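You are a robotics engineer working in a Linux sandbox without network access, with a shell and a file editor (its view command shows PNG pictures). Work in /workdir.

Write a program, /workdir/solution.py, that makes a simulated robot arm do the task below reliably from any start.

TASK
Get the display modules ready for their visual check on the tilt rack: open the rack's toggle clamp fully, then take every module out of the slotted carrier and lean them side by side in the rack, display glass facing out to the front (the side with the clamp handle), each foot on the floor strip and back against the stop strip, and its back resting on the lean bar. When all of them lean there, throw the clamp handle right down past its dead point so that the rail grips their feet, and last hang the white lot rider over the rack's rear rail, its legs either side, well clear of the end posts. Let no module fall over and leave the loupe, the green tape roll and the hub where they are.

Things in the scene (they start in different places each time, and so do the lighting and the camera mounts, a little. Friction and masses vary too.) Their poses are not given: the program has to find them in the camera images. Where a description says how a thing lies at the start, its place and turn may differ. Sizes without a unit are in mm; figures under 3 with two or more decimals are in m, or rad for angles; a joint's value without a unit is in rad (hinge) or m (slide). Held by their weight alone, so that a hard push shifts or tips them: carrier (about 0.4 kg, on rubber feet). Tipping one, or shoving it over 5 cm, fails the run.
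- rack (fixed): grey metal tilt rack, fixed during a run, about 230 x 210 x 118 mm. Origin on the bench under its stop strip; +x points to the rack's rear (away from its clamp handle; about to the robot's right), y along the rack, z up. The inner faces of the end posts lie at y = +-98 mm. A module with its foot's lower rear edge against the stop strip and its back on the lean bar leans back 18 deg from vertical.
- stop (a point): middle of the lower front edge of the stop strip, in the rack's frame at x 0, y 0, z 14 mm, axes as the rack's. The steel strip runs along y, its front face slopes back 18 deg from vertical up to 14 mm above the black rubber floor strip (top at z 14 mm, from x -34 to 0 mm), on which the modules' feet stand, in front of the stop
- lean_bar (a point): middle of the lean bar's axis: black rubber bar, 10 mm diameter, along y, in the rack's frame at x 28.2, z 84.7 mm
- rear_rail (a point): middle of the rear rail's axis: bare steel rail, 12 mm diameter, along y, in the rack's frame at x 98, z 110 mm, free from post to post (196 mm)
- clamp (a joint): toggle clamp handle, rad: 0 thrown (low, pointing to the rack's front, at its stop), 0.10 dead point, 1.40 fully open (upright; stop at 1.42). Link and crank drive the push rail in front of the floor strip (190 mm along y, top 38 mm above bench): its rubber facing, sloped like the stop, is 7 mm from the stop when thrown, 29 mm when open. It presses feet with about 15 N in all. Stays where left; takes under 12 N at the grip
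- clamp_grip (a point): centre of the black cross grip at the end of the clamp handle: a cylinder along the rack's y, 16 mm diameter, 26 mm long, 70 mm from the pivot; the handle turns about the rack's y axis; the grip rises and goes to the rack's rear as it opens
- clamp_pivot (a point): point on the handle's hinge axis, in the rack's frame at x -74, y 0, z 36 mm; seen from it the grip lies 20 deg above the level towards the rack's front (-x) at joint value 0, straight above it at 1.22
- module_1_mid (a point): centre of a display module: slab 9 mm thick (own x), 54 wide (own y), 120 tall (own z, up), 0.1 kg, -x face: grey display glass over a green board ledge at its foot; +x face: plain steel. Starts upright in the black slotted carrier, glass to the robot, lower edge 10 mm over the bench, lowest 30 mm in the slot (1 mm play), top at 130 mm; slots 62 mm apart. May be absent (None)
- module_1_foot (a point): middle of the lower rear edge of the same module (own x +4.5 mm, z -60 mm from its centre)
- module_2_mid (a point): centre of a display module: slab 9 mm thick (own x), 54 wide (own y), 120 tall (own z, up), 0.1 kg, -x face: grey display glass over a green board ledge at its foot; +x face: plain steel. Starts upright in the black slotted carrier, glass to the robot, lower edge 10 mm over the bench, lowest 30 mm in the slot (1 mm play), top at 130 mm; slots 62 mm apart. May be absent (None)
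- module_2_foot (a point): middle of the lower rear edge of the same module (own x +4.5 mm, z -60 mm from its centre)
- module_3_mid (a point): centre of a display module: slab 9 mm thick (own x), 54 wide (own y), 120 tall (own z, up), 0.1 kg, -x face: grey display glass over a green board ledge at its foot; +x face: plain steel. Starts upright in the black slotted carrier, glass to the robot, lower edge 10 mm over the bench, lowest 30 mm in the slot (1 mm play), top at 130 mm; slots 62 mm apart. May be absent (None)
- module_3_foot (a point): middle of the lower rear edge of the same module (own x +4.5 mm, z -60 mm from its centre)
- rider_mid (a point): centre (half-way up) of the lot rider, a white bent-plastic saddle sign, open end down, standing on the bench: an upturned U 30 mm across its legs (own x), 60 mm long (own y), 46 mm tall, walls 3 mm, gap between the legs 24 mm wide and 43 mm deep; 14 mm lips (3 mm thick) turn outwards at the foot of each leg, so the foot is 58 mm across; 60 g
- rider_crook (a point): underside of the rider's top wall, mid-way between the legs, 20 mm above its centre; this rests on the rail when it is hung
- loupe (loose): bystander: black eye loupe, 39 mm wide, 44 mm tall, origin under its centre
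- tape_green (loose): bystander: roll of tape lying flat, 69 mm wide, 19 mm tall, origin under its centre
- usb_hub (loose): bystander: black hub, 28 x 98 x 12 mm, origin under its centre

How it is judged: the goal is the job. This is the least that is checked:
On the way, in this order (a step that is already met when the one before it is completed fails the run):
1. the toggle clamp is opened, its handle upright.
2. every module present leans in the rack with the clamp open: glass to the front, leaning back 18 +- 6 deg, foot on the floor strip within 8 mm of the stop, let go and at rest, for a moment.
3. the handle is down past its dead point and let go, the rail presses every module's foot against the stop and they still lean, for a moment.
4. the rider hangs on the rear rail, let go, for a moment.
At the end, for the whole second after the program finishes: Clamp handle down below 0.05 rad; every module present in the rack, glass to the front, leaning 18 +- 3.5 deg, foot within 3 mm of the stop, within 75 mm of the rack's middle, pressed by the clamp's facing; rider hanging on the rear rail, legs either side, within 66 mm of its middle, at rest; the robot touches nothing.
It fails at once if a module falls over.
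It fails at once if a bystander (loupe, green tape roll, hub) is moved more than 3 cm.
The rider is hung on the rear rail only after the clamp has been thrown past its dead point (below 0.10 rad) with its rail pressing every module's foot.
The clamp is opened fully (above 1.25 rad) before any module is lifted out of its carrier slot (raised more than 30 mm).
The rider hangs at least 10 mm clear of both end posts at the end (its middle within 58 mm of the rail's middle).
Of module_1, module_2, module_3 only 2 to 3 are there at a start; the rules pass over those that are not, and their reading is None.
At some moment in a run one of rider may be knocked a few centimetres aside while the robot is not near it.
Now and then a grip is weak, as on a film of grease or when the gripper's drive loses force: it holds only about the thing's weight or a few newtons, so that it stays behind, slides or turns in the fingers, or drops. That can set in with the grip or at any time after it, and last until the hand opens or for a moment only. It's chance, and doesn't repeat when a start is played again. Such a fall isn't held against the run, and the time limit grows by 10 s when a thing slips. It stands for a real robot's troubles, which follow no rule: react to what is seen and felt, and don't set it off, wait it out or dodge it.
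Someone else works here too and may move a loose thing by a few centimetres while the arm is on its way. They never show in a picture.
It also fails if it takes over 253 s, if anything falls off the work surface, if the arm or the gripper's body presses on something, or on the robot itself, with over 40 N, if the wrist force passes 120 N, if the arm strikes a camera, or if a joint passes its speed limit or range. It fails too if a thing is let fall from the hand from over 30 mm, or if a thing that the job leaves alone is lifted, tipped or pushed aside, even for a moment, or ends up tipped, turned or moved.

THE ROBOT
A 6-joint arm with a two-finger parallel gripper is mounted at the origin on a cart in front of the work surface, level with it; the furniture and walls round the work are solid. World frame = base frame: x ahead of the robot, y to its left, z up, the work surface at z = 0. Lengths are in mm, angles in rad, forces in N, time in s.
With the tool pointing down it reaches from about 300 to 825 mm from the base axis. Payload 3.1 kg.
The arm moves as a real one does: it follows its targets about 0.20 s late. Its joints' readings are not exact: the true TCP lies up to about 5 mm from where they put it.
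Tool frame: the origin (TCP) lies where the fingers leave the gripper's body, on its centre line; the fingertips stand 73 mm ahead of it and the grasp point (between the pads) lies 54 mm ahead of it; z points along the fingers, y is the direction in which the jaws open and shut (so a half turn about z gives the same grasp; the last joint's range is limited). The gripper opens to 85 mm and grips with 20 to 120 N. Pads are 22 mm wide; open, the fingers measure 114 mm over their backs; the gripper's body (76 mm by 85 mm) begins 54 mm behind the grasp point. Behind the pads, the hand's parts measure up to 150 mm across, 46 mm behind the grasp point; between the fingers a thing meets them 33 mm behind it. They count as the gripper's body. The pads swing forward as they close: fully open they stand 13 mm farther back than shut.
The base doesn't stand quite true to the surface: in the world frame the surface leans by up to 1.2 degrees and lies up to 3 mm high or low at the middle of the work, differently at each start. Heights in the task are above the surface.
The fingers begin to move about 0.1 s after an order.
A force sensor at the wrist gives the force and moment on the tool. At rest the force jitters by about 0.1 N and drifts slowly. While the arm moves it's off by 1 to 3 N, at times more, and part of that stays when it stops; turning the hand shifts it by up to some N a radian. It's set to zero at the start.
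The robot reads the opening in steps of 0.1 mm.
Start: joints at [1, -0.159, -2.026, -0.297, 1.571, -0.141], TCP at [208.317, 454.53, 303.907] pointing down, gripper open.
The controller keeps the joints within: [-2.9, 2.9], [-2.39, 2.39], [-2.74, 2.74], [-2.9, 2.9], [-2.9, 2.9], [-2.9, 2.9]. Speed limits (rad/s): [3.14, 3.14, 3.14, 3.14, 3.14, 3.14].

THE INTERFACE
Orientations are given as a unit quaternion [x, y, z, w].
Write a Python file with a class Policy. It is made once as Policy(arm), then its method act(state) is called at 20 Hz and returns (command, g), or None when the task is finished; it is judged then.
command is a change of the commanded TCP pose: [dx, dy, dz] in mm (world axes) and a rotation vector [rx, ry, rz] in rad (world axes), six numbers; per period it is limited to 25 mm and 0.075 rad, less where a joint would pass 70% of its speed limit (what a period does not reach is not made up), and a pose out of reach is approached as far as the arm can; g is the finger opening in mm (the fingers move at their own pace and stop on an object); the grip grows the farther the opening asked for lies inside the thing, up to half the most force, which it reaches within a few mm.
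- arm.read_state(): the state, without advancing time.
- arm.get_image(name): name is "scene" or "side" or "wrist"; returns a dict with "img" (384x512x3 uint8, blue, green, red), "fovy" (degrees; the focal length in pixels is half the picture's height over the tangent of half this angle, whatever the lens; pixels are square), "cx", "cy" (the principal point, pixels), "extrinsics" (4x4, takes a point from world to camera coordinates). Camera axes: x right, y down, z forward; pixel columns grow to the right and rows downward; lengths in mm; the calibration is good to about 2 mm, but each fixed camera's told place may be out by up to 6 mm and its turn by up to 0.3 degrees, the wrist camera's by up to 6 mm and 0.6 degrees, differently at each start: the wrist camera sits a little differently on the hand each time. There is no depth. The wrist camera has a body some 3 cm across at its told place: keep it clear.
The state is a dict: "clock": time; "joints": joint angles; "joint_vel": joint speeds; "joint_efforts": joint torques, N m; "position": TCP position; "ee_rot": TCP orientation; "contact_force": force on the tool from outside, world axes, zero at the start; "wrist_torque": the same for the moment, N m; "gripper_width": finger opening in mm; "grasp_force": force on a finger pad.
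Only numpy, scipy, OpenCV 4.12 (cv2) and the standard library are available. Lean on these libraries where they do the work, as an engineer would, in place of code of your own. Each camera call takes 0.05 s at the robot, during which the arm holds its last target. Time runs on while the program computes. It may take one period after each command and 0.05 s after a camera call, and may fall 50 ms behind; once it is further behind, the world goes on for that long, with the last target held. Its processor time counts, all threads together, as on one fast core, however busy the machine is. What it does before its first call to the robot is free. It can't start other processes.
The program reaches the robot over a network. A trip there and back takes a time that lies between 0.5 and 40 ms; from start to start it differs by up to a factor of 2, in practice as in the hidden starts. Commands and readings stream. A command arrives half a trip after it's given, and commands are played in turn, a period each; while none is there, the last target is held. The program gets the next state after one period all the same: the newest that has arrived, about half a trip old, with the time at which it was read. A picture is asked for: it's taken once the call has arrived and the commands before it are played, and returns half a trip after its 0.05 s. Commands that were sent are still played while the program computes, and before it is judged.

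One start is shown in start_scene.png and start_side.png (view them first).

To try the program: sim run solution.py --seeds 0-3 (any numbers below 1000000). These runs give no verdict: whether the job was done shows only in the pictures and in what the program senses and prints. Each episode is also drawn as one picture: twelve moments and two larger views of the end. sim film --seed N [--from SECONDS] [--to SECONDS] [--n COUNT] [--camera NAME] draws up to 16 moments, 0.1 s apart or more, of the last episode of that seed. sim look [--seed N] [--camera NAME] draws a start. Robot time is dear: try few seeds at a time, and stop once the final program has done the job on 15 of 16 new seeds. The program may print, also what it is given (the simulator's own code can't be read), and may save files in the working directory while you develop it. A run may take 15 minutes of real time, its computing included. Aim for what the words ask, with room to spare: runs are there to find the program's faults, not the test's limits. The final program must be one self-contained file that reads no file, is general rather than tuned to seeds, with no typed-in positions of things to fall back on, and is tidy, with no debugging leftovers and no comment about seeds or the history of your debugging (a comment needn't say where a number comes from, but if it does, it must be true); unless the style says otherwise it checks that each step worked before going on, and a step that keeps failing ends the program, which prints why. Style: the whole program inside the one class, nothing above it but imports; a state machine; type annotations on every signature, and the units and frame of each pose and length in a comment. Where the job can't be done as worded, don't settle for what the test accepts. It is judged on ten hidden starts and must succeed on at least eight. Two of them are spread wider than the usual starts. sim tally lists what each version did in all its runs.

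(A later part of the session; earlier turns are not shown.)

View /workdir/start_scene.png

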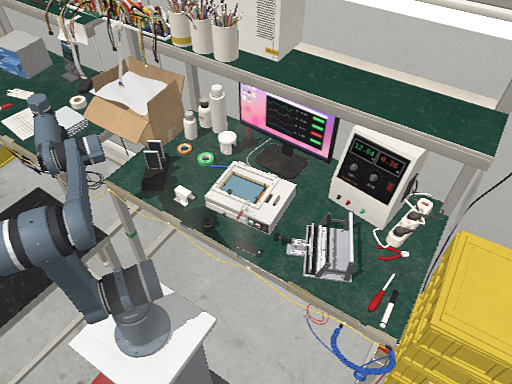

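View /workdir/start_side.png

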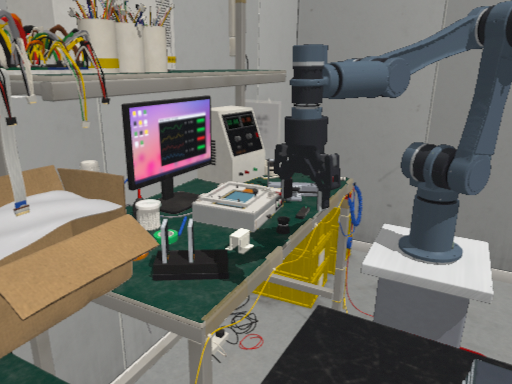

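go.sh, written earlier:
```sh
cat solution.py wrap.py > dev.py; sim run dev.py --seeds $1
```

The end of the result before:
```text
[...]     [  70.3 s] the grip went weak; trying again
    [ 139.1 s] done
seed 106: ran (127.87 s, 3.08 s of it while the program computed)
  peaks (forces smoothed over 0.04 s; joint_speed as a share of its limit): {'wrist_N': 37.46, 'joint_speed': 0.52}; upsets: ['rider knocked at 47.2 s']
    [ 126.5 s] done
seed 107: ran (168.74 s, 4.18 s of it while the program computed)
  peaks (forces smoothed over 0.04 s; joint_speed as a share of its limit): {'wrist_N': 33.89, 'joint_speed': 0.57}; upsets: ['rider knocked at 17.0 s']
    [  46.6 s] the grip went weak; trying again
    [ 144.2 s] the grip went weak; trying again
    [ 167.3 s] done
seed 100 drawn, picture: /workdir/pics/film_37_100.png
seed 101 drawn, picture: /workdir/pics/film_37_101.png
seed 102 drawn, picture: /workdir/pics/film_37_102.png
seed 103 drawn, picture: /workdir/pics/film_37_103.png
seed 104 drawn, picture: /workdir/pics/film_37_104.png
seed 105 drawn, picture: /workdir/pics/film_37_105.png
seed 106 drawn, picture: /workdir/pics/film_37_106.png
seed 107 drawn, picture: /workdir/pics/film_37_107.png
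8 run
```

```bash
cd /workdir && python3 -c "
import cv2,numpy as np
ims=[cv2.imread(f'pics/film_37_{s}.png')[-450:] for s in range(100,108)]
for i,im in enumerate(ims): cv2.putText(im,str(100+i),(10,60),0,1.2,(0,0,255),3)
cv2.imwrite('m1.png',np.vstack(ims[:4]));cv2.imwrite('m2.png',np.vstack(ims[4:]))
"; sim tally | tail -20
```

View /workdir/m1.png

View /workdir/m2.png

```text
version 1, p0.py: 1 runs, on seeds 0; peak wrist force 1 N, highest fall 0 mm, largest shift of a thing to be left alone 0 mm
version 2, p1.py: 2 runs, on seeds 0-1; peak wrist force 3 N, highest fall 0 mm, largest shift of a thing to be left alone 0 mm
version 3, dev.py: 1 runs, on seeds 1; peak wrist force 45 N, highest fall 0 mm, largest shift of a thing to be left alone 7 mm
version 4, dev.py: 4 runs, on seeds 2-5; peak wrist force 69 N, highest fall 0 mm, largest shift of a thing to be left alone 4 mm
version 5, dev.py: 4 runs, on seeds 5-8; peak wrist force 32 N, highest fall 0 mm, largest shift of a thing to be left alone 10 mm
version 6, dev.py: 4 runs, on seeds 9-12; peak wrist force 40 N, highest fall 0 mm, largest shift of a thing to be left alone 8 mm
version 7, dev.py: 8 runs, on seeds 13-20; peak wrist force 100 N, highest fall 9 mm, largest shift of a thing to be left alone 8 mm
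version 8, dev.py: 4 runs, on seeds 13,16,20-21; peak wrist force 47 N, highest fall 0 mm, largest shift of a thing to be left alone 9 mm
version 9, devf.py: 1 runs, on seeds 21; peak wrist force 30 N, highest fall 0 mm, largest shift of a thing to be left alone 9 mm
version 10, solution.py as it stands: 8 runs, on seeds 100-107; peak wrist force 42 N, highest fall 0 mm, largest shift of a thing to be left alone 7 mm
```

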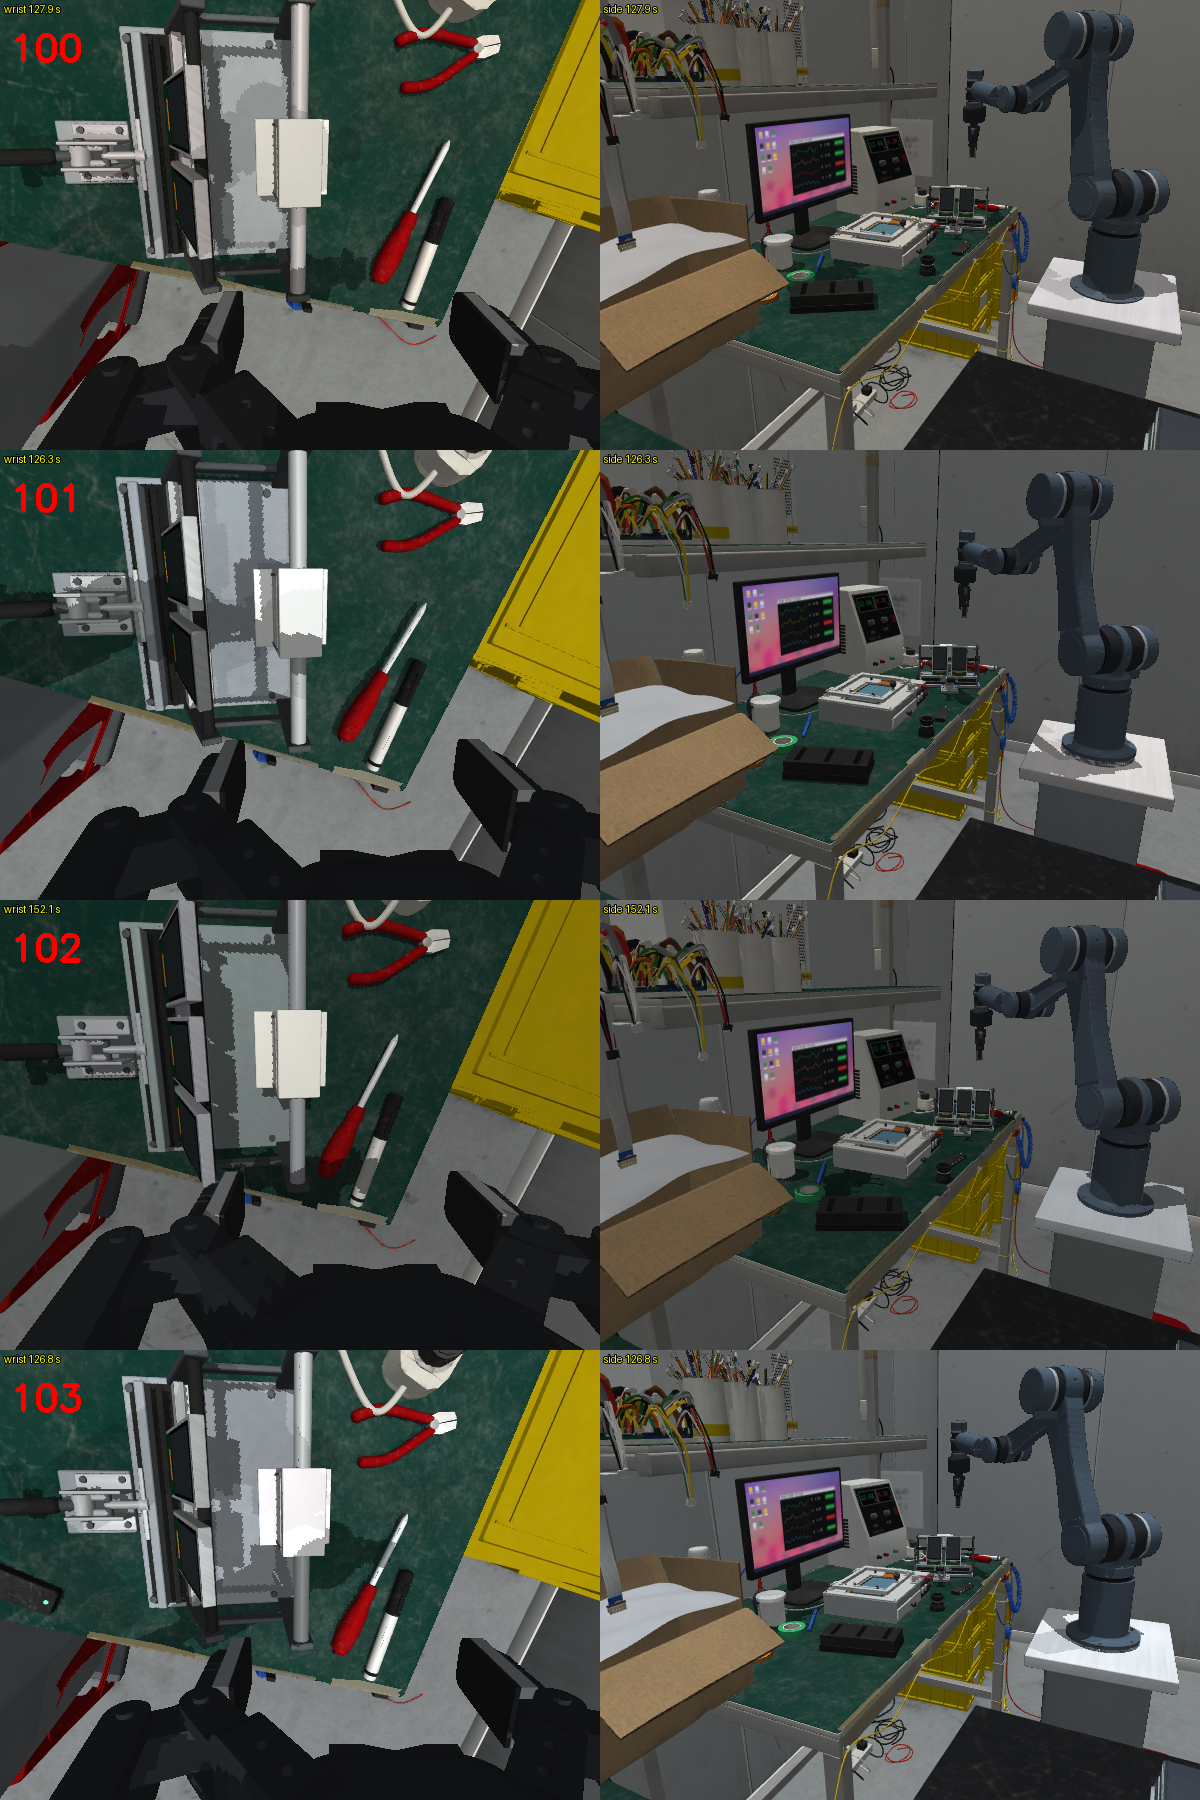

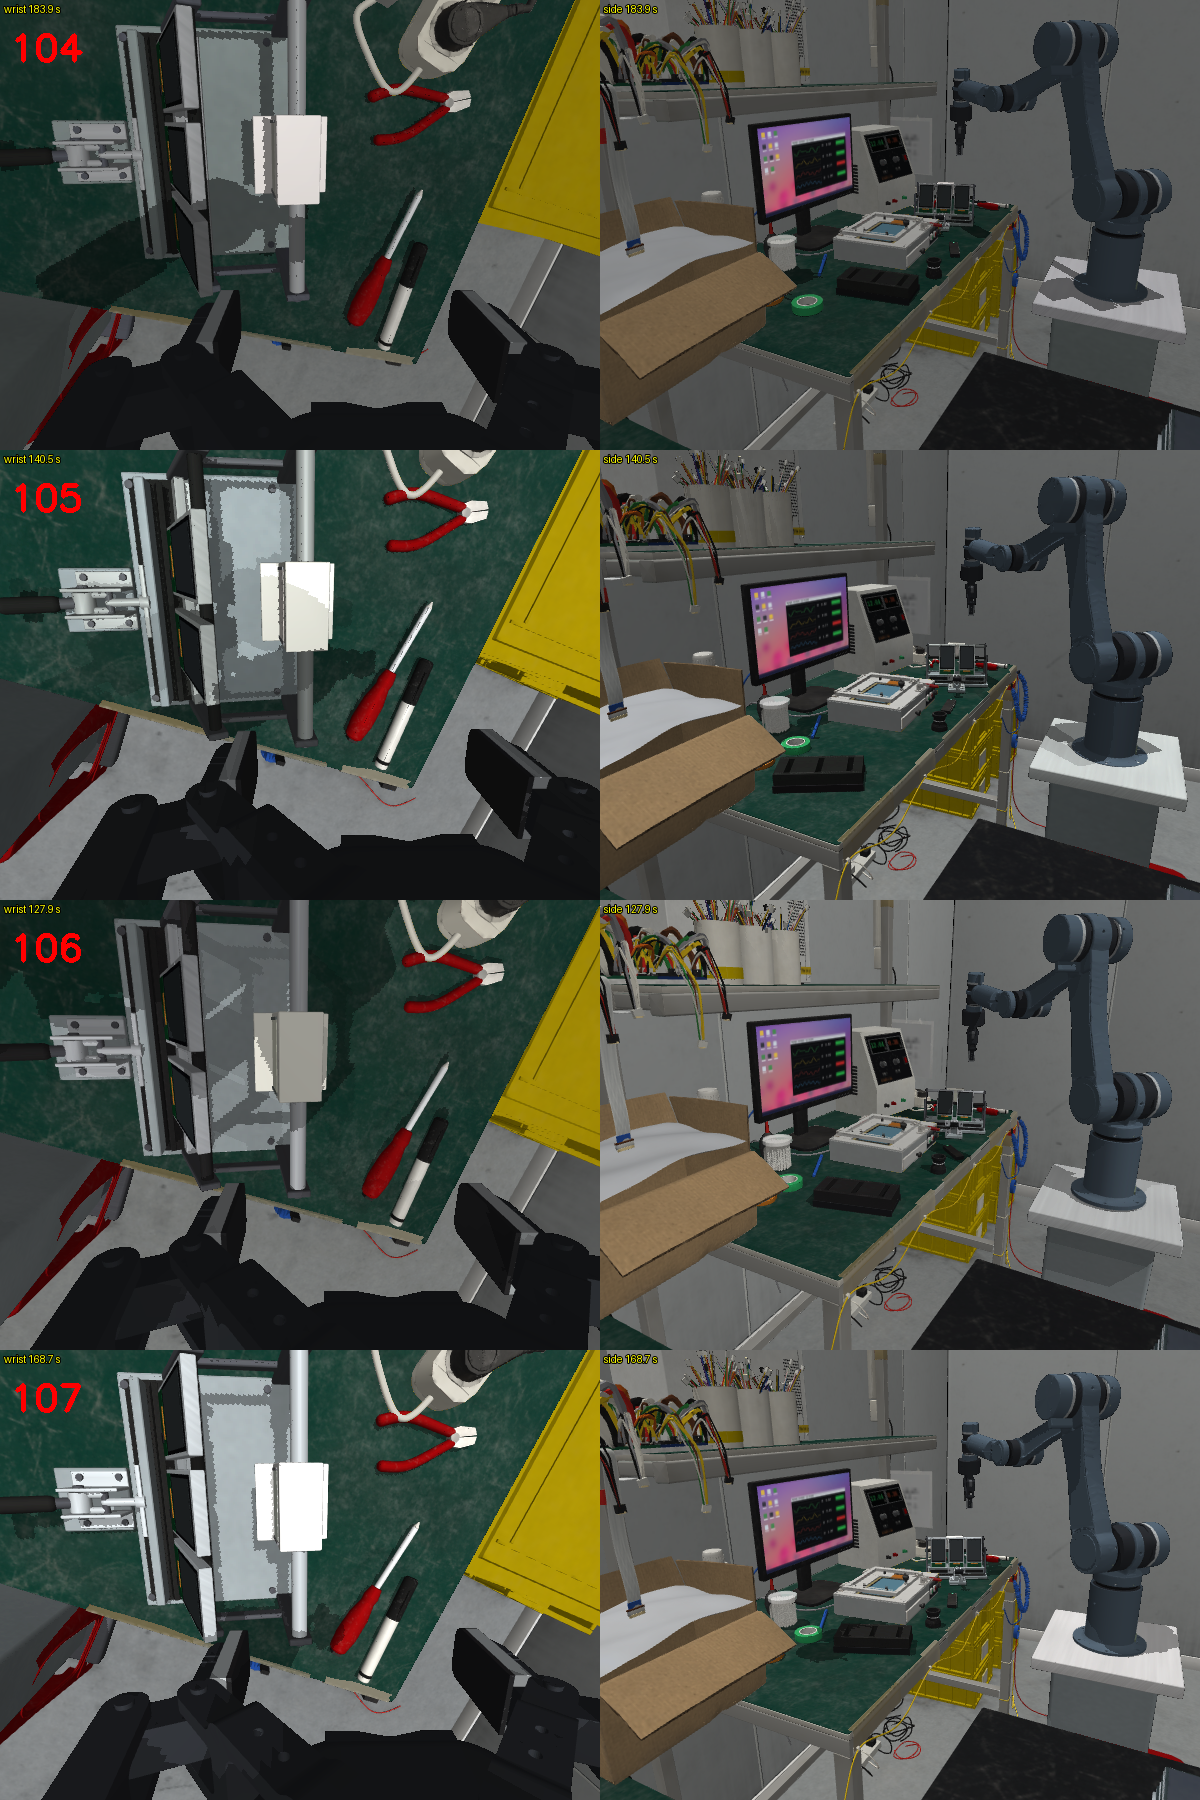

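```bash
cd /workdir && cat o1.txt | cut -c1-400 | grep -v -E 's\] (survey|open clamp|check|find|throw clamp|hang rider)'; wc solution.py
```

```bash
cd /workdir && cat solution.py | head -c 29000
```

```bash
cd /workdir && cat solution.py | tail -c +29001 | head -c 29000
```

```bash
cd /workdir && cat solution.py | tail -c +58001; cat off.py wrap.py go.sh; ls d
```

```text
seed 100: ran (127.92 s, 3.08 s of it while the program computed)
  peaks (forces smoothed over 0.04 s; joint_speed as a share of its limit): {'wrist_N': 40.88, 'joint_speed': 0.49}; upsets: ['rider knocked at 17.4 s']
  printed:
    [  40.0 s] pick module
    [  48.1 s] lean module
    [  60.1 s] pick module
    [  70.3 s] lean module
    [ 105.5 s] pick rider
    [ 126.5 s] done
seed 101: ran (126.28 s, 3.23 s of it while the program computed)
  peaks (forces smoothed over 0.04 s; joint_speed as a share of its limit): {'wrist_N': 34.37, 'joint_speed': 0.59}; upsets: ['rider knocked at 29.1 s']
  printed:
    [  39.4 s] pick module
    [  47.5 s] lean module
    [  59.4 s] pick module
    [  69.7 s] lean module
    [ 104.1 s] pick rider
    [ 124.9 s] done
seed 102: ran (152.07 s, 3.66 s of it while the program computed)
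  peaks (forces smoothed over 0.04 s; joint_speed as a share of its limit): {'wrist_N': 28.57, 'joint_speed': 0.55}; upsets: ['rider was moved 26 mm at 40.1 s', 'rider knocked at 49.7 s']
  printed:
    [  39.4 s] pick module
    [  47.4 s] lean module
    [  59.6 s] pick module
    [  69.8 s] lean module
    [  82.1 s] pick module
    [  92.7 s] lean module
    [ 128.6 s] pick rider
    [ 150.6 s] done
seed 103: ran (126.82 s, 3.18 s of it while the program computed)
  peaks (forces smoothed over 0.04 s; joint_speed as a share of its limit): {'wrist_N': 32.5, 'joint_speed': 0.51}; upsets: ['rider knocked at 31.7 s', 'rider was moved 18 mm at 39.8 s']
  printed:
    [  39.2 s] pick module
    [  47.3 s] lean module
    [  59.3 s] pick module
    [  69.3 s] lean module
    [ 104.3 s] pick rider
    [ 125.4 s] done
seed 104: ran (183.87 s, 3.75 s of it while the program computed)
  peaks (forces smoothed over 0.04 s; joint_speed as a share of its limit): {'wrist_N': 38.99, 'joint_speed': 0.56}; upsets: ['rider knocked at 26.8 s']
  printed:
    [  38.9 s] pick module
    [  46.9 s] lean module
    [  58.6 s] pick module
    [  68.3 s] lean module
    [  80.0 s] pick module
    [  88.8 s] the grip went weak; trying again
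    [  90.1 s] pick module
    [  98.2 s] lean module
    [ 133.1 s] pick rider
    [ 137.8 s] no room for a finger, so the rider is first slid clear by its ends; trying again
    [ 145.2 s] pick rider
    [ 149.7 s] no room for a finger, so the rider is first slid clear by its ends; trying again
    [ 156.9 s] pick rider
    [ 174.5 s] the thing has shifted in the fingers; allowing for it
    [ 182.5 s] done
seed 105: ran (140.51 s, 3.18 s of it while the program computed)
  peaks (forces smoothed over 0.04 s; joint_speed as a share of its limit): {'wrist_N': 41.67, 'joint_speed': 0.53}; upsets: ['rider was moved 29 mm at 40.7 s', 'rider knocked at 42.6 s']
  printed:
    [  39.6 s] pick module
    [  47.7 s] lean module
    [  60.0 s] pick module
    [  70.3 s] the grip went weak; trying again
    [  71.6 s] pick module
    [  79.7 s] lean module
    [ 115.3 s] pick rider
    [ 139.1 s] done
seed 106: ran (127.87 s, 3.08 s of it while the program computed)
  peaks (forces smoothed over 0.04 s; joint_speed as a share of its limit): {'wrist_N': 37.46, 'joint_speed': 0.52}; upsets: ['rider knocked at 47.2 s']
  printed:
    [  39.5 s] pick module
    [  47.5 s] lean module
    [  59.4 s] pick module
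    [  69.3 s] lean module
    [ 103.5 s] pick rider
    [ 126.5 s] done
seed 107: ran (168.74 s, 4.18 s of it while the program computed)
  peaks (forces smoothed over 0.04 s; joint_speed as a share of its limit): {'wrist_N': 33.89, 'joint_speed': 0.57}; upsets: ['rider knocked at 17.0 s']
  printed:
    [  39.6 s] pick module
    [  46.6 s] the grip went weak; trying again
    [  47.9 s] pick module
    [  55.8 s] lean module
    [  67.3 s] pick module
    [  76.9 s] lean module
    [  88.7 s] pick module
    [  98.6 s] lean module
    [ 133.3 s] pick rider
    [ 144.2 s] the grip went weak; trying again
    [ 146.0 s] pick rider
    [ 167.3 s] done
seed 100 drawn, picture: /workdir/pics/film_37_100.png
seed 101 drawn, picture: /workdir/pics/film_37_101.png
seed 102 drawn, picture: /workdir/pics/film_37_102.png
seed 103 drawn, picture: /workdir/pics/film_37_103.png
seed 104 drawn, picture: /workdir/pics/film_37_104.png
seed 105 drawn, picture: /workdir/pics/film_37_105.png
seed 106 drawn, picture: /workdir/pics/film_37_106.png
seed 107 drawn, picture: /workdir/pics/film_37_107.png
8 run
  962  6707 55324 solution.py
```

```text
from __future__ import annotations

from collections import deque
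from itertools import combinations
from typing import Any, Callable, Generator, Optional, Sequence

import cv2
import numpy as np
from scipy.ndimage import maximum_filter
from scipy.optimize import least_squares
from scipy.spatial.transform import Rotation


class Policy:
    """Opens the rack's clamp, leans the display modules in the rack, clamps them and hangs the rider.

    A state machine: each state is a generator that yields once per control period and returns the
    name of the next state. Things are found by fitting their edges to wrist camera pictures.

    Units: mm, rad, s, N; image positions in px. A pose is a 4x4 matrix. Frames:
      world   the robot's base frame, as its readings give it.
      bench   the world frame, tilted and raised so that the work surface is z = 0. Every pose and
              length is in this frame unless its comment names another.
      tool    at the TCP: z along the fingers, y along the jaws, the camera on the +x side.
      rack    as the task defines it.
      own     a module's or the rider's own axes, with the origin in the middle of its top face.
      seat    the rack's axes, at the place on the stop where a module's foot belongs.
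    """

    Steps = Generator[None, None, Any]

    PERIOD = 0.05                            # s
    OPEN = 85.0                              # mm, full finger opening
    TIP = 73.0                               # mm, tool z of the shut fingertips
    FIRM = 40.0                              # N on a pad; a full grip gives about 60

    BENCH_AREA = ((350, -600), (780, 560))   # mm, bench: corners (x, y) of the area searched
    FRONT_X = 376.0                          # mm, bench x of the bench's front edge
    SHELF_X = 715.0                          # mm, bench x: the arm stays short of this, clear of the shelf
    CLEAR_Z = 240.0                          # mm, bench z of the TCP: the empty hand clears everything
    MODULE_CARRY_Z = 315.0                   # mm, bench z of the TCP: a held module clears everything
    RIDER_CARRY_Z = 245.0                    # mm, bench z of the TCP: the held rider clears everything
    # TCP x, y, z (mm, bench) and hand yaw (rad) of pictures that between them cover the bench.
    SWEEP = ((500, 330, 370, 1.57), (530, 330, 360, 0.0), (530, 170, 370, 0.0),
             (520, -170, 370, 0.0), (520, -290, 370, -1.2))

    LEAN = np.radians(18.0)                  # rad from upright, about the rack's y
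    FLOOR_Z = 14.0                           # mm, rack z of the floor strip
    RAIL = np.array([98.0, 0.0, 110.0])      # mm, rack: middle of the rear rail
    PIVOT = np.array([-74.0, 0.0, 36.0])     # mm, rack: on the handle's hinge
    HANDLE_STOP = 1.42                       # rad, handle fully open

    MODULE_TOP_Z = 130.0                     # mm, bench z of a module's top in the carrier
    MODULE_TOP = (-4.5, 0.0, 120.0)          # mm, own axes: from a module's foot to its top
    MODULE_DEPTH = 30.0                      # mm, how far the fingertips reach down a module
    SLOT_PITCH = 62.0                        # mm between the carrier's slots
    RIDER_TOP_Z = 46.0                       # mm, bench z of the standing rider's top
    RIDER_DEPTH = 22.0                       # mm, how far the fingertips reach down the rider
    CELL = 2.0                               # mm, cell of the clutter map round the rider
    MAP = 50                                 # cells from that map's middle to its border

    class Abort(Exception):
        """The job cannot go on; the message says why."""

    class Mishap(Exception):
        """A grip failed or the hand met something; the step may be tried again."""

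    class View:
        """One picture from the wrist camera."""

        def __init__(self, image: np.ndarray, lens: np.ndarray, told: np.ndarray, clear: np.ndarray) -> None:
            self.image = image               # blue, green, red
            self.lens = lens                 # px, 3x3 camera matrix
            self.told = told                 # mm, world: the camera's told pose
            self.clear = clear               # 1 where the hand does not hide the scene
            self.cache: dict = {}

    def __init__(self, arm: Any) -> None:
        self.arm = arm
        self.reading: dict = {}
        self.forces: deque = deque(maxlen=6)         # N, world: the latest wrist forces
        self.goal = np.eye(4)                        # mm, world: where the TCP is wanted
        self.sent = np.eye(4)                        # mm, world: where the commands so far put it
        self.opening = self.OPEN                     # mm, finger opening asked for
        self.bench = np.eye(4)                       # mm, world: the bench frame
        self.mount = np.eye(4)                       # mm, told camera frame: the true camera
        self.rack = np.eye(4)                        # mm, bench
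        self.rider = np.eye(4)                       # mm, bench: the rider's own frame
        self.waiting: list[np.ndarray] = []          # mm, bench: own frames of the modules still to lean
        self.seats: list[np.ndarray] = []            # mm, bench: one seat frame for each module
        self.placed = 0                              # modules that lean in their seats
        self.handle = 0.0                            # rad, the handle's angle as last seen
        self.felt_stop = False                       # the last swing ended against the handle's stop
        self.hold = np.eye(4)                        # mm, own frame of the held thing: the TCP
        self.held_width = 0.0                        # mm, width of the held thing, 0 if none
        self.taken_at: Optional[np.ndarray] = None   # mm, bench: TCP at the grip, while just above it
        self.free_force = np.zeros(3)                # N, bench: wrist force just before that grip
        self.tries: dict[str, int] = {}
        self.machine = self.run()

    def act(self, state: dict) -> Optional[tuple[np.ndarray, float]]:
        """One period: the change of the TCP target (mm, rad; world) and the finger opening (mm)."""
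        self.reading = state
        self.forces.append(np.array(state["contact_force"], float))
        try:
            next(self.machine)
        except StopIteration:
            return None
        shift = self.goal[:3, 3] - self.sent[:3, 3]
        turn = Rotation.from_matrix(self.goal[:3, :3] @ self.sent[:3, :3].T).as_rotvec()
        self.sent = self.goal.copy()
        return np.r_[shift, turn], float(self.opening)

    # ------------------------------------------------------------------ state machine

    def run(self) -> Steps:
        # state: (its step, the state to go to if a mishap leaves the hand empty)
        states: dict[str, tuple[Callable[[], Policy.Steps], str]] = {
            "survey": (self.survey, "survey"),
            "open clamp": (self.open_clamp, "check open"),
            "check open": (self.check_open, "check open"),
            "find modules": (self.find_modules, "find modules"),
            "pick module": (self.pick_module, "find modules"),
            "lean module": (self.lean_module, "check module"),
            "check module": (self.check_module, "check module"),
            "retake module": (self.retake_module, "check module"),
            "throw clamp": (self.throw_clamp, "check thrown"),
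            "check thrown": (self.check_thrown, "check thrown"),
            "check row": (self.check_row, "check row"),
            "find rider": (self.find_rider, "find rider"),
            "pick rider": (self.pick_rider, "find rider"),
            "hang rider": (self.hang_rider, "check rider"),
            "check rider": (self.check_rider, "check rider"),
        }
        self.goal = self.sent = self.measured_world()
        name = "survey"
        try:
            while name != "done":
                self.say(name)
                step, recovery = states[name]
                try:
                    name = yield from step()
                except self.Mishap as why:
                    yield from self.back_off()
                    self.setback(name, str(why))
                    name = name if self.held_width else recovery
            self.say("done")
        except (self.Abort, self.Mishap) as why:
            self.say(f"giving up in state '{name}': {why}")

    def say(self, text: str) -> None:
        print(f"[{self.reading['clock']:6.1f} s] {text}")

    def setback(self, step: str, why: str, limit: int = 5) -> None:
        """Counts a failed try at a step; too many end the program."""
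        self.tries[step] = self.tries.get(step, 0) + 1
        if self.tries[step] >= limit:
            raise self.Abort(f"{why} ({limit} failed tries)")
        self.say(f"{why}; trying again")

    def survey(self) -> Steps:
        """Calibrates the camera and the bench plane; finds the rack, the modules and the rider."""
        wide: list[Policy.View] = []
        for x, y, z, yaw in self.SWEEP:
            yield from self.move(self.pose((x, y, z), yaw, roll=np.pi))
            wide.append((yield from self.snap()))
            # The arm starts off its target, so the stops are averaged to learn where commands put it.
            self.sent = self.blend(self.sent, self.measured_world(), 1 / len(wide))
        self.calibrate(wide)
        self.rack = self.detect_rack(wide)
        # Tilted pictures fix the camera's place along the fingers, which upright ones cannot.
        middle, close = self.rack @ self.pose((-5, 0, 40)), []
        for yaw, roll, pitch in ((0.0, 0.0, -0.3), (1.57, 0.35, 0.0), (1.57, -0.3, 0.0), (2.5, 0.0, 0.0)):
            close.append((yield from self.look(middle, 320, yaw, roll, pitch)))
        self.calibrate(wide + close)
        self.rack, support = self.fit(self.rack_edges(), self.rack, close, (5, 5, 3, 0, 0, 0.05), (10, 5, 3))
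        self.waiting = self.detect_modules(wide, False)
        if support < 0.5 or not self.waiting:
            self.setback("survey", "the rack or the modules were not found", 2)
            return "survey"
        self.handle = self.handle_angle(close)
        self.rider = self.detect_rider(wide)[0]
        return "open clamp"

    def open_clamp(self) -> Steps:
        yield from self.swing_handle(self.HANDLE_STOP)
        return "check open"

    def check_open(self) -> Steps:
        yield from self.see_handle((0.25, -0.15))
        if self.handle < (1.32 if self.felt_stop else 1.36):
            self.setback("check open", f"the handle only got up to {self.handle:.2f} rad")
            return "open clamp"
        return "find modules"

    def find_modules(self) -> Steps:
        """Looks at the carrier from the glass side; the first look settles how many seats there are."""
        middle = self.blend(self.waiting[0], self.waiting[-1], 0.5)
        view = yield from self.look(middle, 270 + 30 * self.tries.get("find modules", 0), np.pi / 2, -0.35)
        found = self.detect_modules([view], True)
        expected = len(self.seats) - self.placed if self.seats else 2
        if len(found) < expected:
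            self.setback("find modules", f"{len(found)} modules stand in the carrier, not {expected}", 3)
            return "find modules"
        if not self.seats:
            places = (61.5, 0.0, -61.5) if len(found) == 3 else (33.0, -33.0)    # mm, rack y
            self.seats = [self.rack @ self.pose((0, y, self.FLOOR_Z)) for y in places]
        self.waiting = found[:len(self.seats) - self.placed]
        return "pick module"

    def pick_module(self) -> Steps:
        """Takes the module nearest the robot across its thickness and lifts it out of its slot."""
        before = self.waiting[0]
        view = yield from self.look(before, 200, np.pi / 2)
        top, support = self.fit(self.module_edges(), before, [view], (5, 5, 0, 0, 0, 0.1), (10, 5, 3))
        if support < 0.62 or np.linalg.norm((top - before)[:3, 3]) > 7:
            self.setback("see module", "the module is not where it was")
            return "find modules"
        self.waiting = [self.pose((top - before)[:3, 3]) @ other for other in self.waiting]
        yield from self.lift_module(top)
        return "lean module"

    def lean_module(self) -> Steps:
        """Lowers the foot just in front of the stop until the floor is felt, and lets go."""
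        def hand(ahead: float, up: float, lean: float) -> np.ndarray:
            # The TCP for a foot `up` mm over the floor and `ahead` mm in front of the stop's slope.
            foot = self.pose((up * np.tan(self.LEAN) - ahead, 0, up), pitch=lean)
            return self.seats[self.placed] @ foot @ self.pose(self.MODULE_TOP) @ self.hold

        lean = self.LEAN - 0.02              # rad: a little steep, so that the foot lands first
        feel_from = 30.0 if "lean module" in self.tries else 11.0    # mm over the floor
        yield from self.move(hand(44, 135, 0.0))
        yield from self.measure_hold(self.held_module_edges())
        yield from self.move(hand(8, 45, lean), speed=130, guard=8)
        yield from self.measure_hold(self.held_module_edges())
        start = hand(0.3 + 0.14 * feel_from, feel_from, lean)
        yield from self.move(start, speed=50, guard=6)
        slid = max(0.0, self.hold[2, 3] - self.TIP + self.MODULE_DEPTH)    # mm down the fingers
        yield from self.set_down((hand(0.3, 0, lean) - start)[:3, 3], feel_from + 5 + slid)
        yield from self.let_go(28.0, 45.0)
        return "check module"

    def check_module(self) -> Steps:
        seat = self.seats[self.placed]
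        distance = 240 + 30 * self.tries.get("check module", 0)
        views = yield from self.front_views(seat @ self.pose((25, 0, 90)), distance)
        top = self.detect_leaning(seat, views)
        if top is None:
            self.setback("check module", "no module leans in the seat: it was lost or has fallen", 3)
            return "check module"
        offset = self.seat_offset(seat, top)
        if np.any(np.abs(offset) > (3.0, 4.5, 7.5)):
            self.setback("reseat", f"the module's top is {offset.round(1)} mm off its place", 3)
            self.waiting[0] = top
            return "retake module"
        self.waiting.pop(0)
        self.placed += 1
        self.tries.clear()
        return "pick module" if self.waiting else "throw clamp"

    def retake_module(self) -> Steps:
        yield from self.lift_module(self.waiting[0])
        return "lean module"

    def throw_clamp(self) -> Steps:
        yield from self.swing_handle(0.0)
        return "check thrown"

    def check_thrown(self) -> Steps:
        yield from self.see_handle((-0.55, 0.0))
        if self.handle > (0.055 if self.felt_stop else 0.035):
            self.setback("check thrown", f"the handle only got down to {self.handle:.2f} rad")
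            return "throw clamp"
        return "check row"

    def check_row(self) -> Steps:
        """Checks that the clamp has left every module leaning in its seat."""
        distance = 330 - 20 * self.tries.get("check row", 0)
        views = yield from self.front_views(self.rack @ self.pose((25, 0, 100)), distance)
        for seat in self.seats:
            top = self.detect_leaning(seat, views)
            if top is None or np.any(np.abs(self.seat_offset(seat, top)) > (4.5, 10.0, 10.0)):
                self.setback("check row", "a clamped module does not lean in its seat", 3)
                return "check row"
        return "find rider"

    def find_rider(self) -> Steps:
        """Sweeps the bench for the rider if it is not near where it was last seen."""
        view = yield from self.look(self.pose(self.rider[:3, 3]), 300, 0.6)
        rider, support = self.detect_rider([view])
        if support < 0.55:
            views = [view]
            for x, y, z, yaw in self.SWEEP[::-1]:
                yield from self.move(self.pose((x, y, z), yaw, roll=np.pi))
                views.append((yield from self.snap()))
            rider, support = self.detect_rider(views)
        if support < 0.5:
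            raise self.Abort("the rider is not seen standing on the bench")
        self.rider = self.reachable(rider)
        return "pick rider"

    def pick_rider(self) -> Steps:
        """Takes the rider across its legs, first sliding it clear of whatever crowds it."""
        views = []
        for roll in (0.2, -0.2, 0.0):
            views.append((yield from self.look(self.rider, 250, np.pi / 2, roll)))
        freedom = (5, 5, 0, 0, 0, 0.1)
        self.rider, support = self.fit(self.rider_edges(), self.rider, views, freedom, (8, 4, 3))
        last, last_support = self.fit(self.rider_edges(), self.rider, views[-1:], freedom, (5, 3))
        if min(support, last_support) < 0.45 or np.linalg.norm((last - self.rider)[:3, 3]) > 3:
            self.setback("see rider", "the rider has moved")
            return "find rider"
        covered, things, tall = self.clutter_maps(views)
        way_out = self.way_out(covered)
        # Where along the rider's y the fingers find most room beside its legs, and along its x at its ends.
        at_legs, along = self.best_gap(self.area_in(tall, 44, 14)[self.MAP], 16.0)
        at_ends, across = self.best_gap(self.area_in(tall, 14, 50)[:, self.MAP], 10.0)
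        if at_legs > at_ends + 24 and self.tries.get("drag rider", 0) < 2:
            self.setback("drag rider", "no room for a finger, so the rider is first slid clear by its ends")
            ends = self.reachable(self.rider @ self.pose((across, 0, 0), np.pi / 2))
            yield from self.take(ends, 17.0, 60.0, 72.0)
            yield from self.slide(way_out)
            yield from self.let_go(72.0, 60.0)
            self.rider = self.pose(way_out) @ self.rider
            return "pick rider"
        yield from self.take(self.rider, self.RIDER_DEPTH, 30.0, 41.0, along)
        if self.area_in(things, 35, 36)[self.MAP, self.MAP] > 16:
            # A lip may lie under the edge of a neighbour.
            yield from self.slide(way_out)
        yield from self.lift(self.RIDER_CARRY_Z)
        return "hang rider"

    def hang_rider(self) -> Steps:
        def hand(up: float) -> np.ndarray:
            # The TCP for a rider `up` mm above hanging; hung, its top is 9 mm over the rail's axis.
            return self.rack @ self.pose(self.RAIL + (0, 0, 9 + up)) @ self.hold

        feel_from = 25.0 if "hang rider" in self.tries else 10.0    # mm above hanging
        yield from self.move(hand(80))
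        edges = self.rider_edges()
        yield from self.measure_hold(edges[edges[:, 1] > np.where(edges[:, 2] == 0, -15, 10)])
        yield from self.move(hand(feel_from), speed=65, guard=6)
        slid = max(0.0, self.hold[2, 3] - self.TIP + self.RIDER_DEPTH)    # mm down the fingers
        yield from self.set_down(np.array([0.0, 0.0, -1.0]), feel_from + 5 + slid)
        yield from self.let_go(46.0, 45.0)
        return "check rider"

    def check_rider(self) -> Steps:
        hung = self.rack @ self.pose(self.RAIL + (0, 0, 9))
        views = yield from self.front_views(hung, 240 + 30 * self.tries.get("check rider", 0))
        fits = [self.fit(self.rider_edges(), hung @ self.pose((0, y, 0)), views, (4, 8, 4, 0.02, 0.15, 0.05),
                         (8, 4, 3)) for y in (0, -15, 15)]
        seen, support = max(fits, key=lambda fit: fit[1])
        offset = (np.linalg.inv(hung) @ seen)[:3, 3]    # mm, rack axes
        if support > 0.42 and np.all(np.abs(offset) < (10, 45, 8)):
            return "done"
        self.setback("check rider", "the rider is not seen hanging on the rail", 6)
        return "check rider" if self.tries["check rider"] % 2 else "find rider"

    # ------------------------------------------------------------------ handling

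    def grip_centre(self, angle: float) -> np.ndarray:
        """The handle's grip (mm, rack) at a handle angle; x points to the hinge, z the way it opens."""
        return self.pose(self.PIVOT, pitch=angle + np.radians(20)) @ self.pose((-70, 0, 0))

    def swing_handle(self, end: float) -> Steps:
        """Holds the grip lightly by its ends and swings it to the stop at angle `end` (rad)."""
        def hand(angle: float, back: float = 0.0) -> np.ndarray:
            # The hand turns with the handle, so that the grip hardly rolls between the pads.
            pitch = 0.76 * np.clip(angle, 0.0, 1.45) - 0.52
            grip = self.pose(self.grip_centre(angle)[:3, 3], pitch=pitch, roll=np.pi)
            return self.rack @ grip @ self.pose((0, 0, -57 - back))

        start, sense = self.handle, 1.0 if end > 0 else -1.0
        self.opening, self.felt_stop = 48.0, False
        yield from self.move(hand(start, 75))
        yield from self.move(hand(start), speed=70, guard=8)
        yield from self.wait(0.3)
        free = self.force()
        yield from self.grip(26.0)
        while self.reading["grasp_force"] < 22 and self.opening > 23.0:
            self.opening -= 0.05
            yield
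        sweep = start + (end - start) * self.ramp(1.0 + 2.2 * abs(end - start))
        give = np.zeros(3)                   # mm, grip axes: how far the hand has yielded off its arc
        for count, angle in enumerate(np.r_[sweep, end + sense * np.arange(0, 0.32, 0.009)]):
            axes = (self.rack @ self.grip_centre(angle))[:3, :3]
            push = (self.force(2) - free) @ axes    # N, grip axes
            give[:2] = np.clip(give[:2] + 0.006 * (push - np.clip(push, -3, 3))[:2], -6, 6)
            self.aim(self.pose(axes @ give) @ hand(angle))
            yield
            self.felt_stop = count > len(sweep) and -sense * push[2] > 16
            if self.felt_stop or self.reading["grasp_force"] < 1 or np.linalg.norm(push) > 50:
                break
        # Unload the arm and ease the fingers off, or the wrist would spring back.
        yield from self.move(self.measured(), speed=30, guard=70)
        for opening in np.linspace(self.opening, 27.5, 12):
            self.opening = opening
            yield
        yield from self.let_go(48.0, 70.0)

    def see_handle(self, pitches: Sequence[float]) -> Steps:
        """Measures the handle's angle from pictures tilted by `pitches` (rad) about the rack's y."""
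        views = []
        for pitch in pitches:
            views.append((yield from self.look(self.rack @ self.pose((-100, 0, 70)), 260, 0.0, pitch=pitch)))
        self.handle = self.handle_angle(views)

    def reachable(self, top: np.ndarray) -> np.ndarray:
        """`top` (bench), or the same turned half round, whichever suits the last joint's range."""
        return self.pose(top[:3, 3], (self.yaw_of(top) + 2.6) % np.pi - 2.6)

    def take(self, top: np.ndarray, depth: float, width: float, opening: float, along: float = 0.0) -> Steps:
        """Grips a thing `width` mm thick in the x of `top` (bench), `depth` mm down and `along` mm in its y."""
        self.hold = self.pose((0, along, self.TIP - depth), np.pi / 2, roll=np.pi)
        self.opening = opening
        yield from self.move(top @ self.hold @ self.pose((0, 0, -depth - 35)), speed=110)
        yield from self.wait(0.2)
        yield from self.move(top @ self.hold, speed=45, guard=5)
        yield from self.wait(0.3)
        self.free_force = self.force(3)
        yield from self.grip(0.0)
        if abs(self.reading["gripper_width"] - width) > 4 or self.reading["grasp_force"] < self.FIRM:
            self.opening = opening
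            raise self.Mishap("the fingers got no firm grip")
        self.held_width, self.taken_at = width, self.target()

    def slide(self, shift: np.ndarray) -> Steps:
        """Slides the gripped rider over the bench by `shift` (mm, bench axes)."""
        yield from self.move(self.pose(shift + (0, 0, 2.5)) @ self.target(), speed=30, guard=12)
        yield from self.wait(0.3)
        self.taken_at = self.target()

    def lift_module(self, top: np.ndarray) -> Steps:
        yield from self.take(top, self.MODULE_DEPTH, 9.0, 32.0)
        yield from self.lift(self.MODULE_CARRY_Z)

    def lift(self, height: float) -> Steps:
        """Draws the gripped thing out along the fingers, then raises the TCP to `height` (mm, bench z)."""
        start = self.target()
        # The joints break loose one by one, so a slow start keeps the hand on its line.
        for rise in np.cumsum(np.r_[np.linspace(0.2, 0.9, 18), np.linspace(1.0, 3.0, 12), np.linspace(2.5, 0.5, 5)]):
            if self.reading["grasp_force"] < self.FIRM and rise < 25:
                raise self.Mishap("the grip went weak")
            if (self.free_force - self.force(2))[2] > 12:
                raise self.Mishap("the thing is caught")
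            self.aim(start @ self.pose((0, 0, -rise)))
            yield
        self.taken_at = None
        tcp = self.target()
        if tcp[0, 3] > self.SHELF_X - 50:
            tcp[2, 3] = max(tcp[2, 3], 190.0)
            yield from self.move(tcp, speed=200)
            tcp[0, 3] = self.SHELF_X - 50
        tcp[2, 3] = height
        yield from self.move(tcp, speed=200)

    def measure_hold(self, edges: np.ndarray) -> Steps:
        """Sees whether the held thing (`edges`: mm, own) has slid or turned, and allows for it."""
        view = yield from self.snap()
        self.check_held()
        view.clear[3:-3, 3:-3] = 1
        pads = self.pose((self.hold @ (0, 0, 60, 1))[:3])    # mm, own: the point it would turn about
        expected = self.measured() @ np.linalg.inv(self.hold) @ pads
        edges = edges - np.r_[pads[:3, 3], np.zeros(5)]

        def tried(slide: float, turn: float, reaches: Sequence[int]) -> tuple[np.ndarray, float]:
            guess = expected @ self.pose(roll=turn) @ self.pose((0, 0, -slide))
            return self.fit(edges, guess, [view], (2, 0.15, 5, 0.08, 0, 0), reaches)

        seen, support = tried(0, 0, (4, 3))
        other, better = max((tried(slide, turn, (6, 3)) for slide in (0, 8, 16)
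                             for turn in (-0.24, -0.12, -0.05, 0, 0.05, 0.12, 0.24)), key=lambda fit: fit[1])
        if better > support + 0.2:
            seen, support = other, better
        change = np.linalg.inv(expected) @ seen
        if support > 0.55 and (abs(change[2, 3]) > 5 or abs(change[2, 1]) > 0.025):
            self.say("the thing has shifted in the fingers; allowing for it")
            change[0, 3] = 0.0
            self.hold = pads @ np.linalg.inv(pads @ change) @ self.hold

    def check_held(self) -> None:
        if self.reading["gripper_width"] < self.held_width - 5:
            raise self.Mishap("the thing slipped out of the fingers")

    def set_down(self, way: np.ndarray, reach: float) -> Steps:
        """Creeps along `way` (bench axes) until the held thing is borne, at most `reach` mm."""
        yield from self.wait(0.4)
        start, rest, way = self.target(), self.force(), way / np.linalg.norm(way)
        for travel in np.r_[np.arange(0, reach, 0.35), np.full(6, reach)]:
            if (self.force(2) - rest)[2] > 2.0:
                self.aim(self.pose(way * ((self.measured() - start)[:3, 3] @ way)) @ start)
                return
            self.aim(self.pose(way * travel) @ start)
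            yield
        self.say("no support was felt; the next check shows whether the thing is in place")

    def grip(self, opening: float) -> Steps:
        """Asks for a finger opening (mm) and waits until the fingers stand still."""
        self.opening, self.held_width, self.taken_at = opening, 0.0, None
        yield from self.wait(0.3)
        for _ in range(30):
            before = self.reading["gripper_width"]
            yield from self.wait(0.1)
            if abs(self.reading["gripper_width"] - before) < 0.25:
                break

    def let_go(self, opening: float, back: float) -> Steps:
        """Opens the fingers to `opening` mm and draws the hand `back` mm along them."""
        yield from self.grip(opening)
        yield from self.move(self.target() @ self.pose((0, 0, -back)), speed=130, guard=70)

    def back_off(self) -> Steps:
        """After a mishap: puts a thing just taken back, keeps one being carried, else frees the hand."""
        opening = max(self.opening, self.held_width + 12)
        yield from self.wait(0.2)
        holding = self.held_width > 0 and self.reading["gripper_width"] > self.held_width - 5
        if holding and self.taken_at is None:
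            yield from self.move(self.pose((0, 0, 40)) @ self.target(), speed=80, guard=70)
            return
        if holding:
            self.held_width = 0.0
            yield from self.move(self.blend(self.measured(), self.taken_at, 0.7), speed=25, guard=70)
        yield from self.let_go(opening, 55.0)

    # ------------------------------------------------------------------ motion

    @staticmethod
    def pose(at: Sequence[float] = (0, 0, 0), yaw: float = 0.0, pitch: float = 0.0, roll: float = 0.0) -> np.ndarray:
        """The pose at `at` (mm), turned by yaw about z, then pitch about y, then roll abo
```

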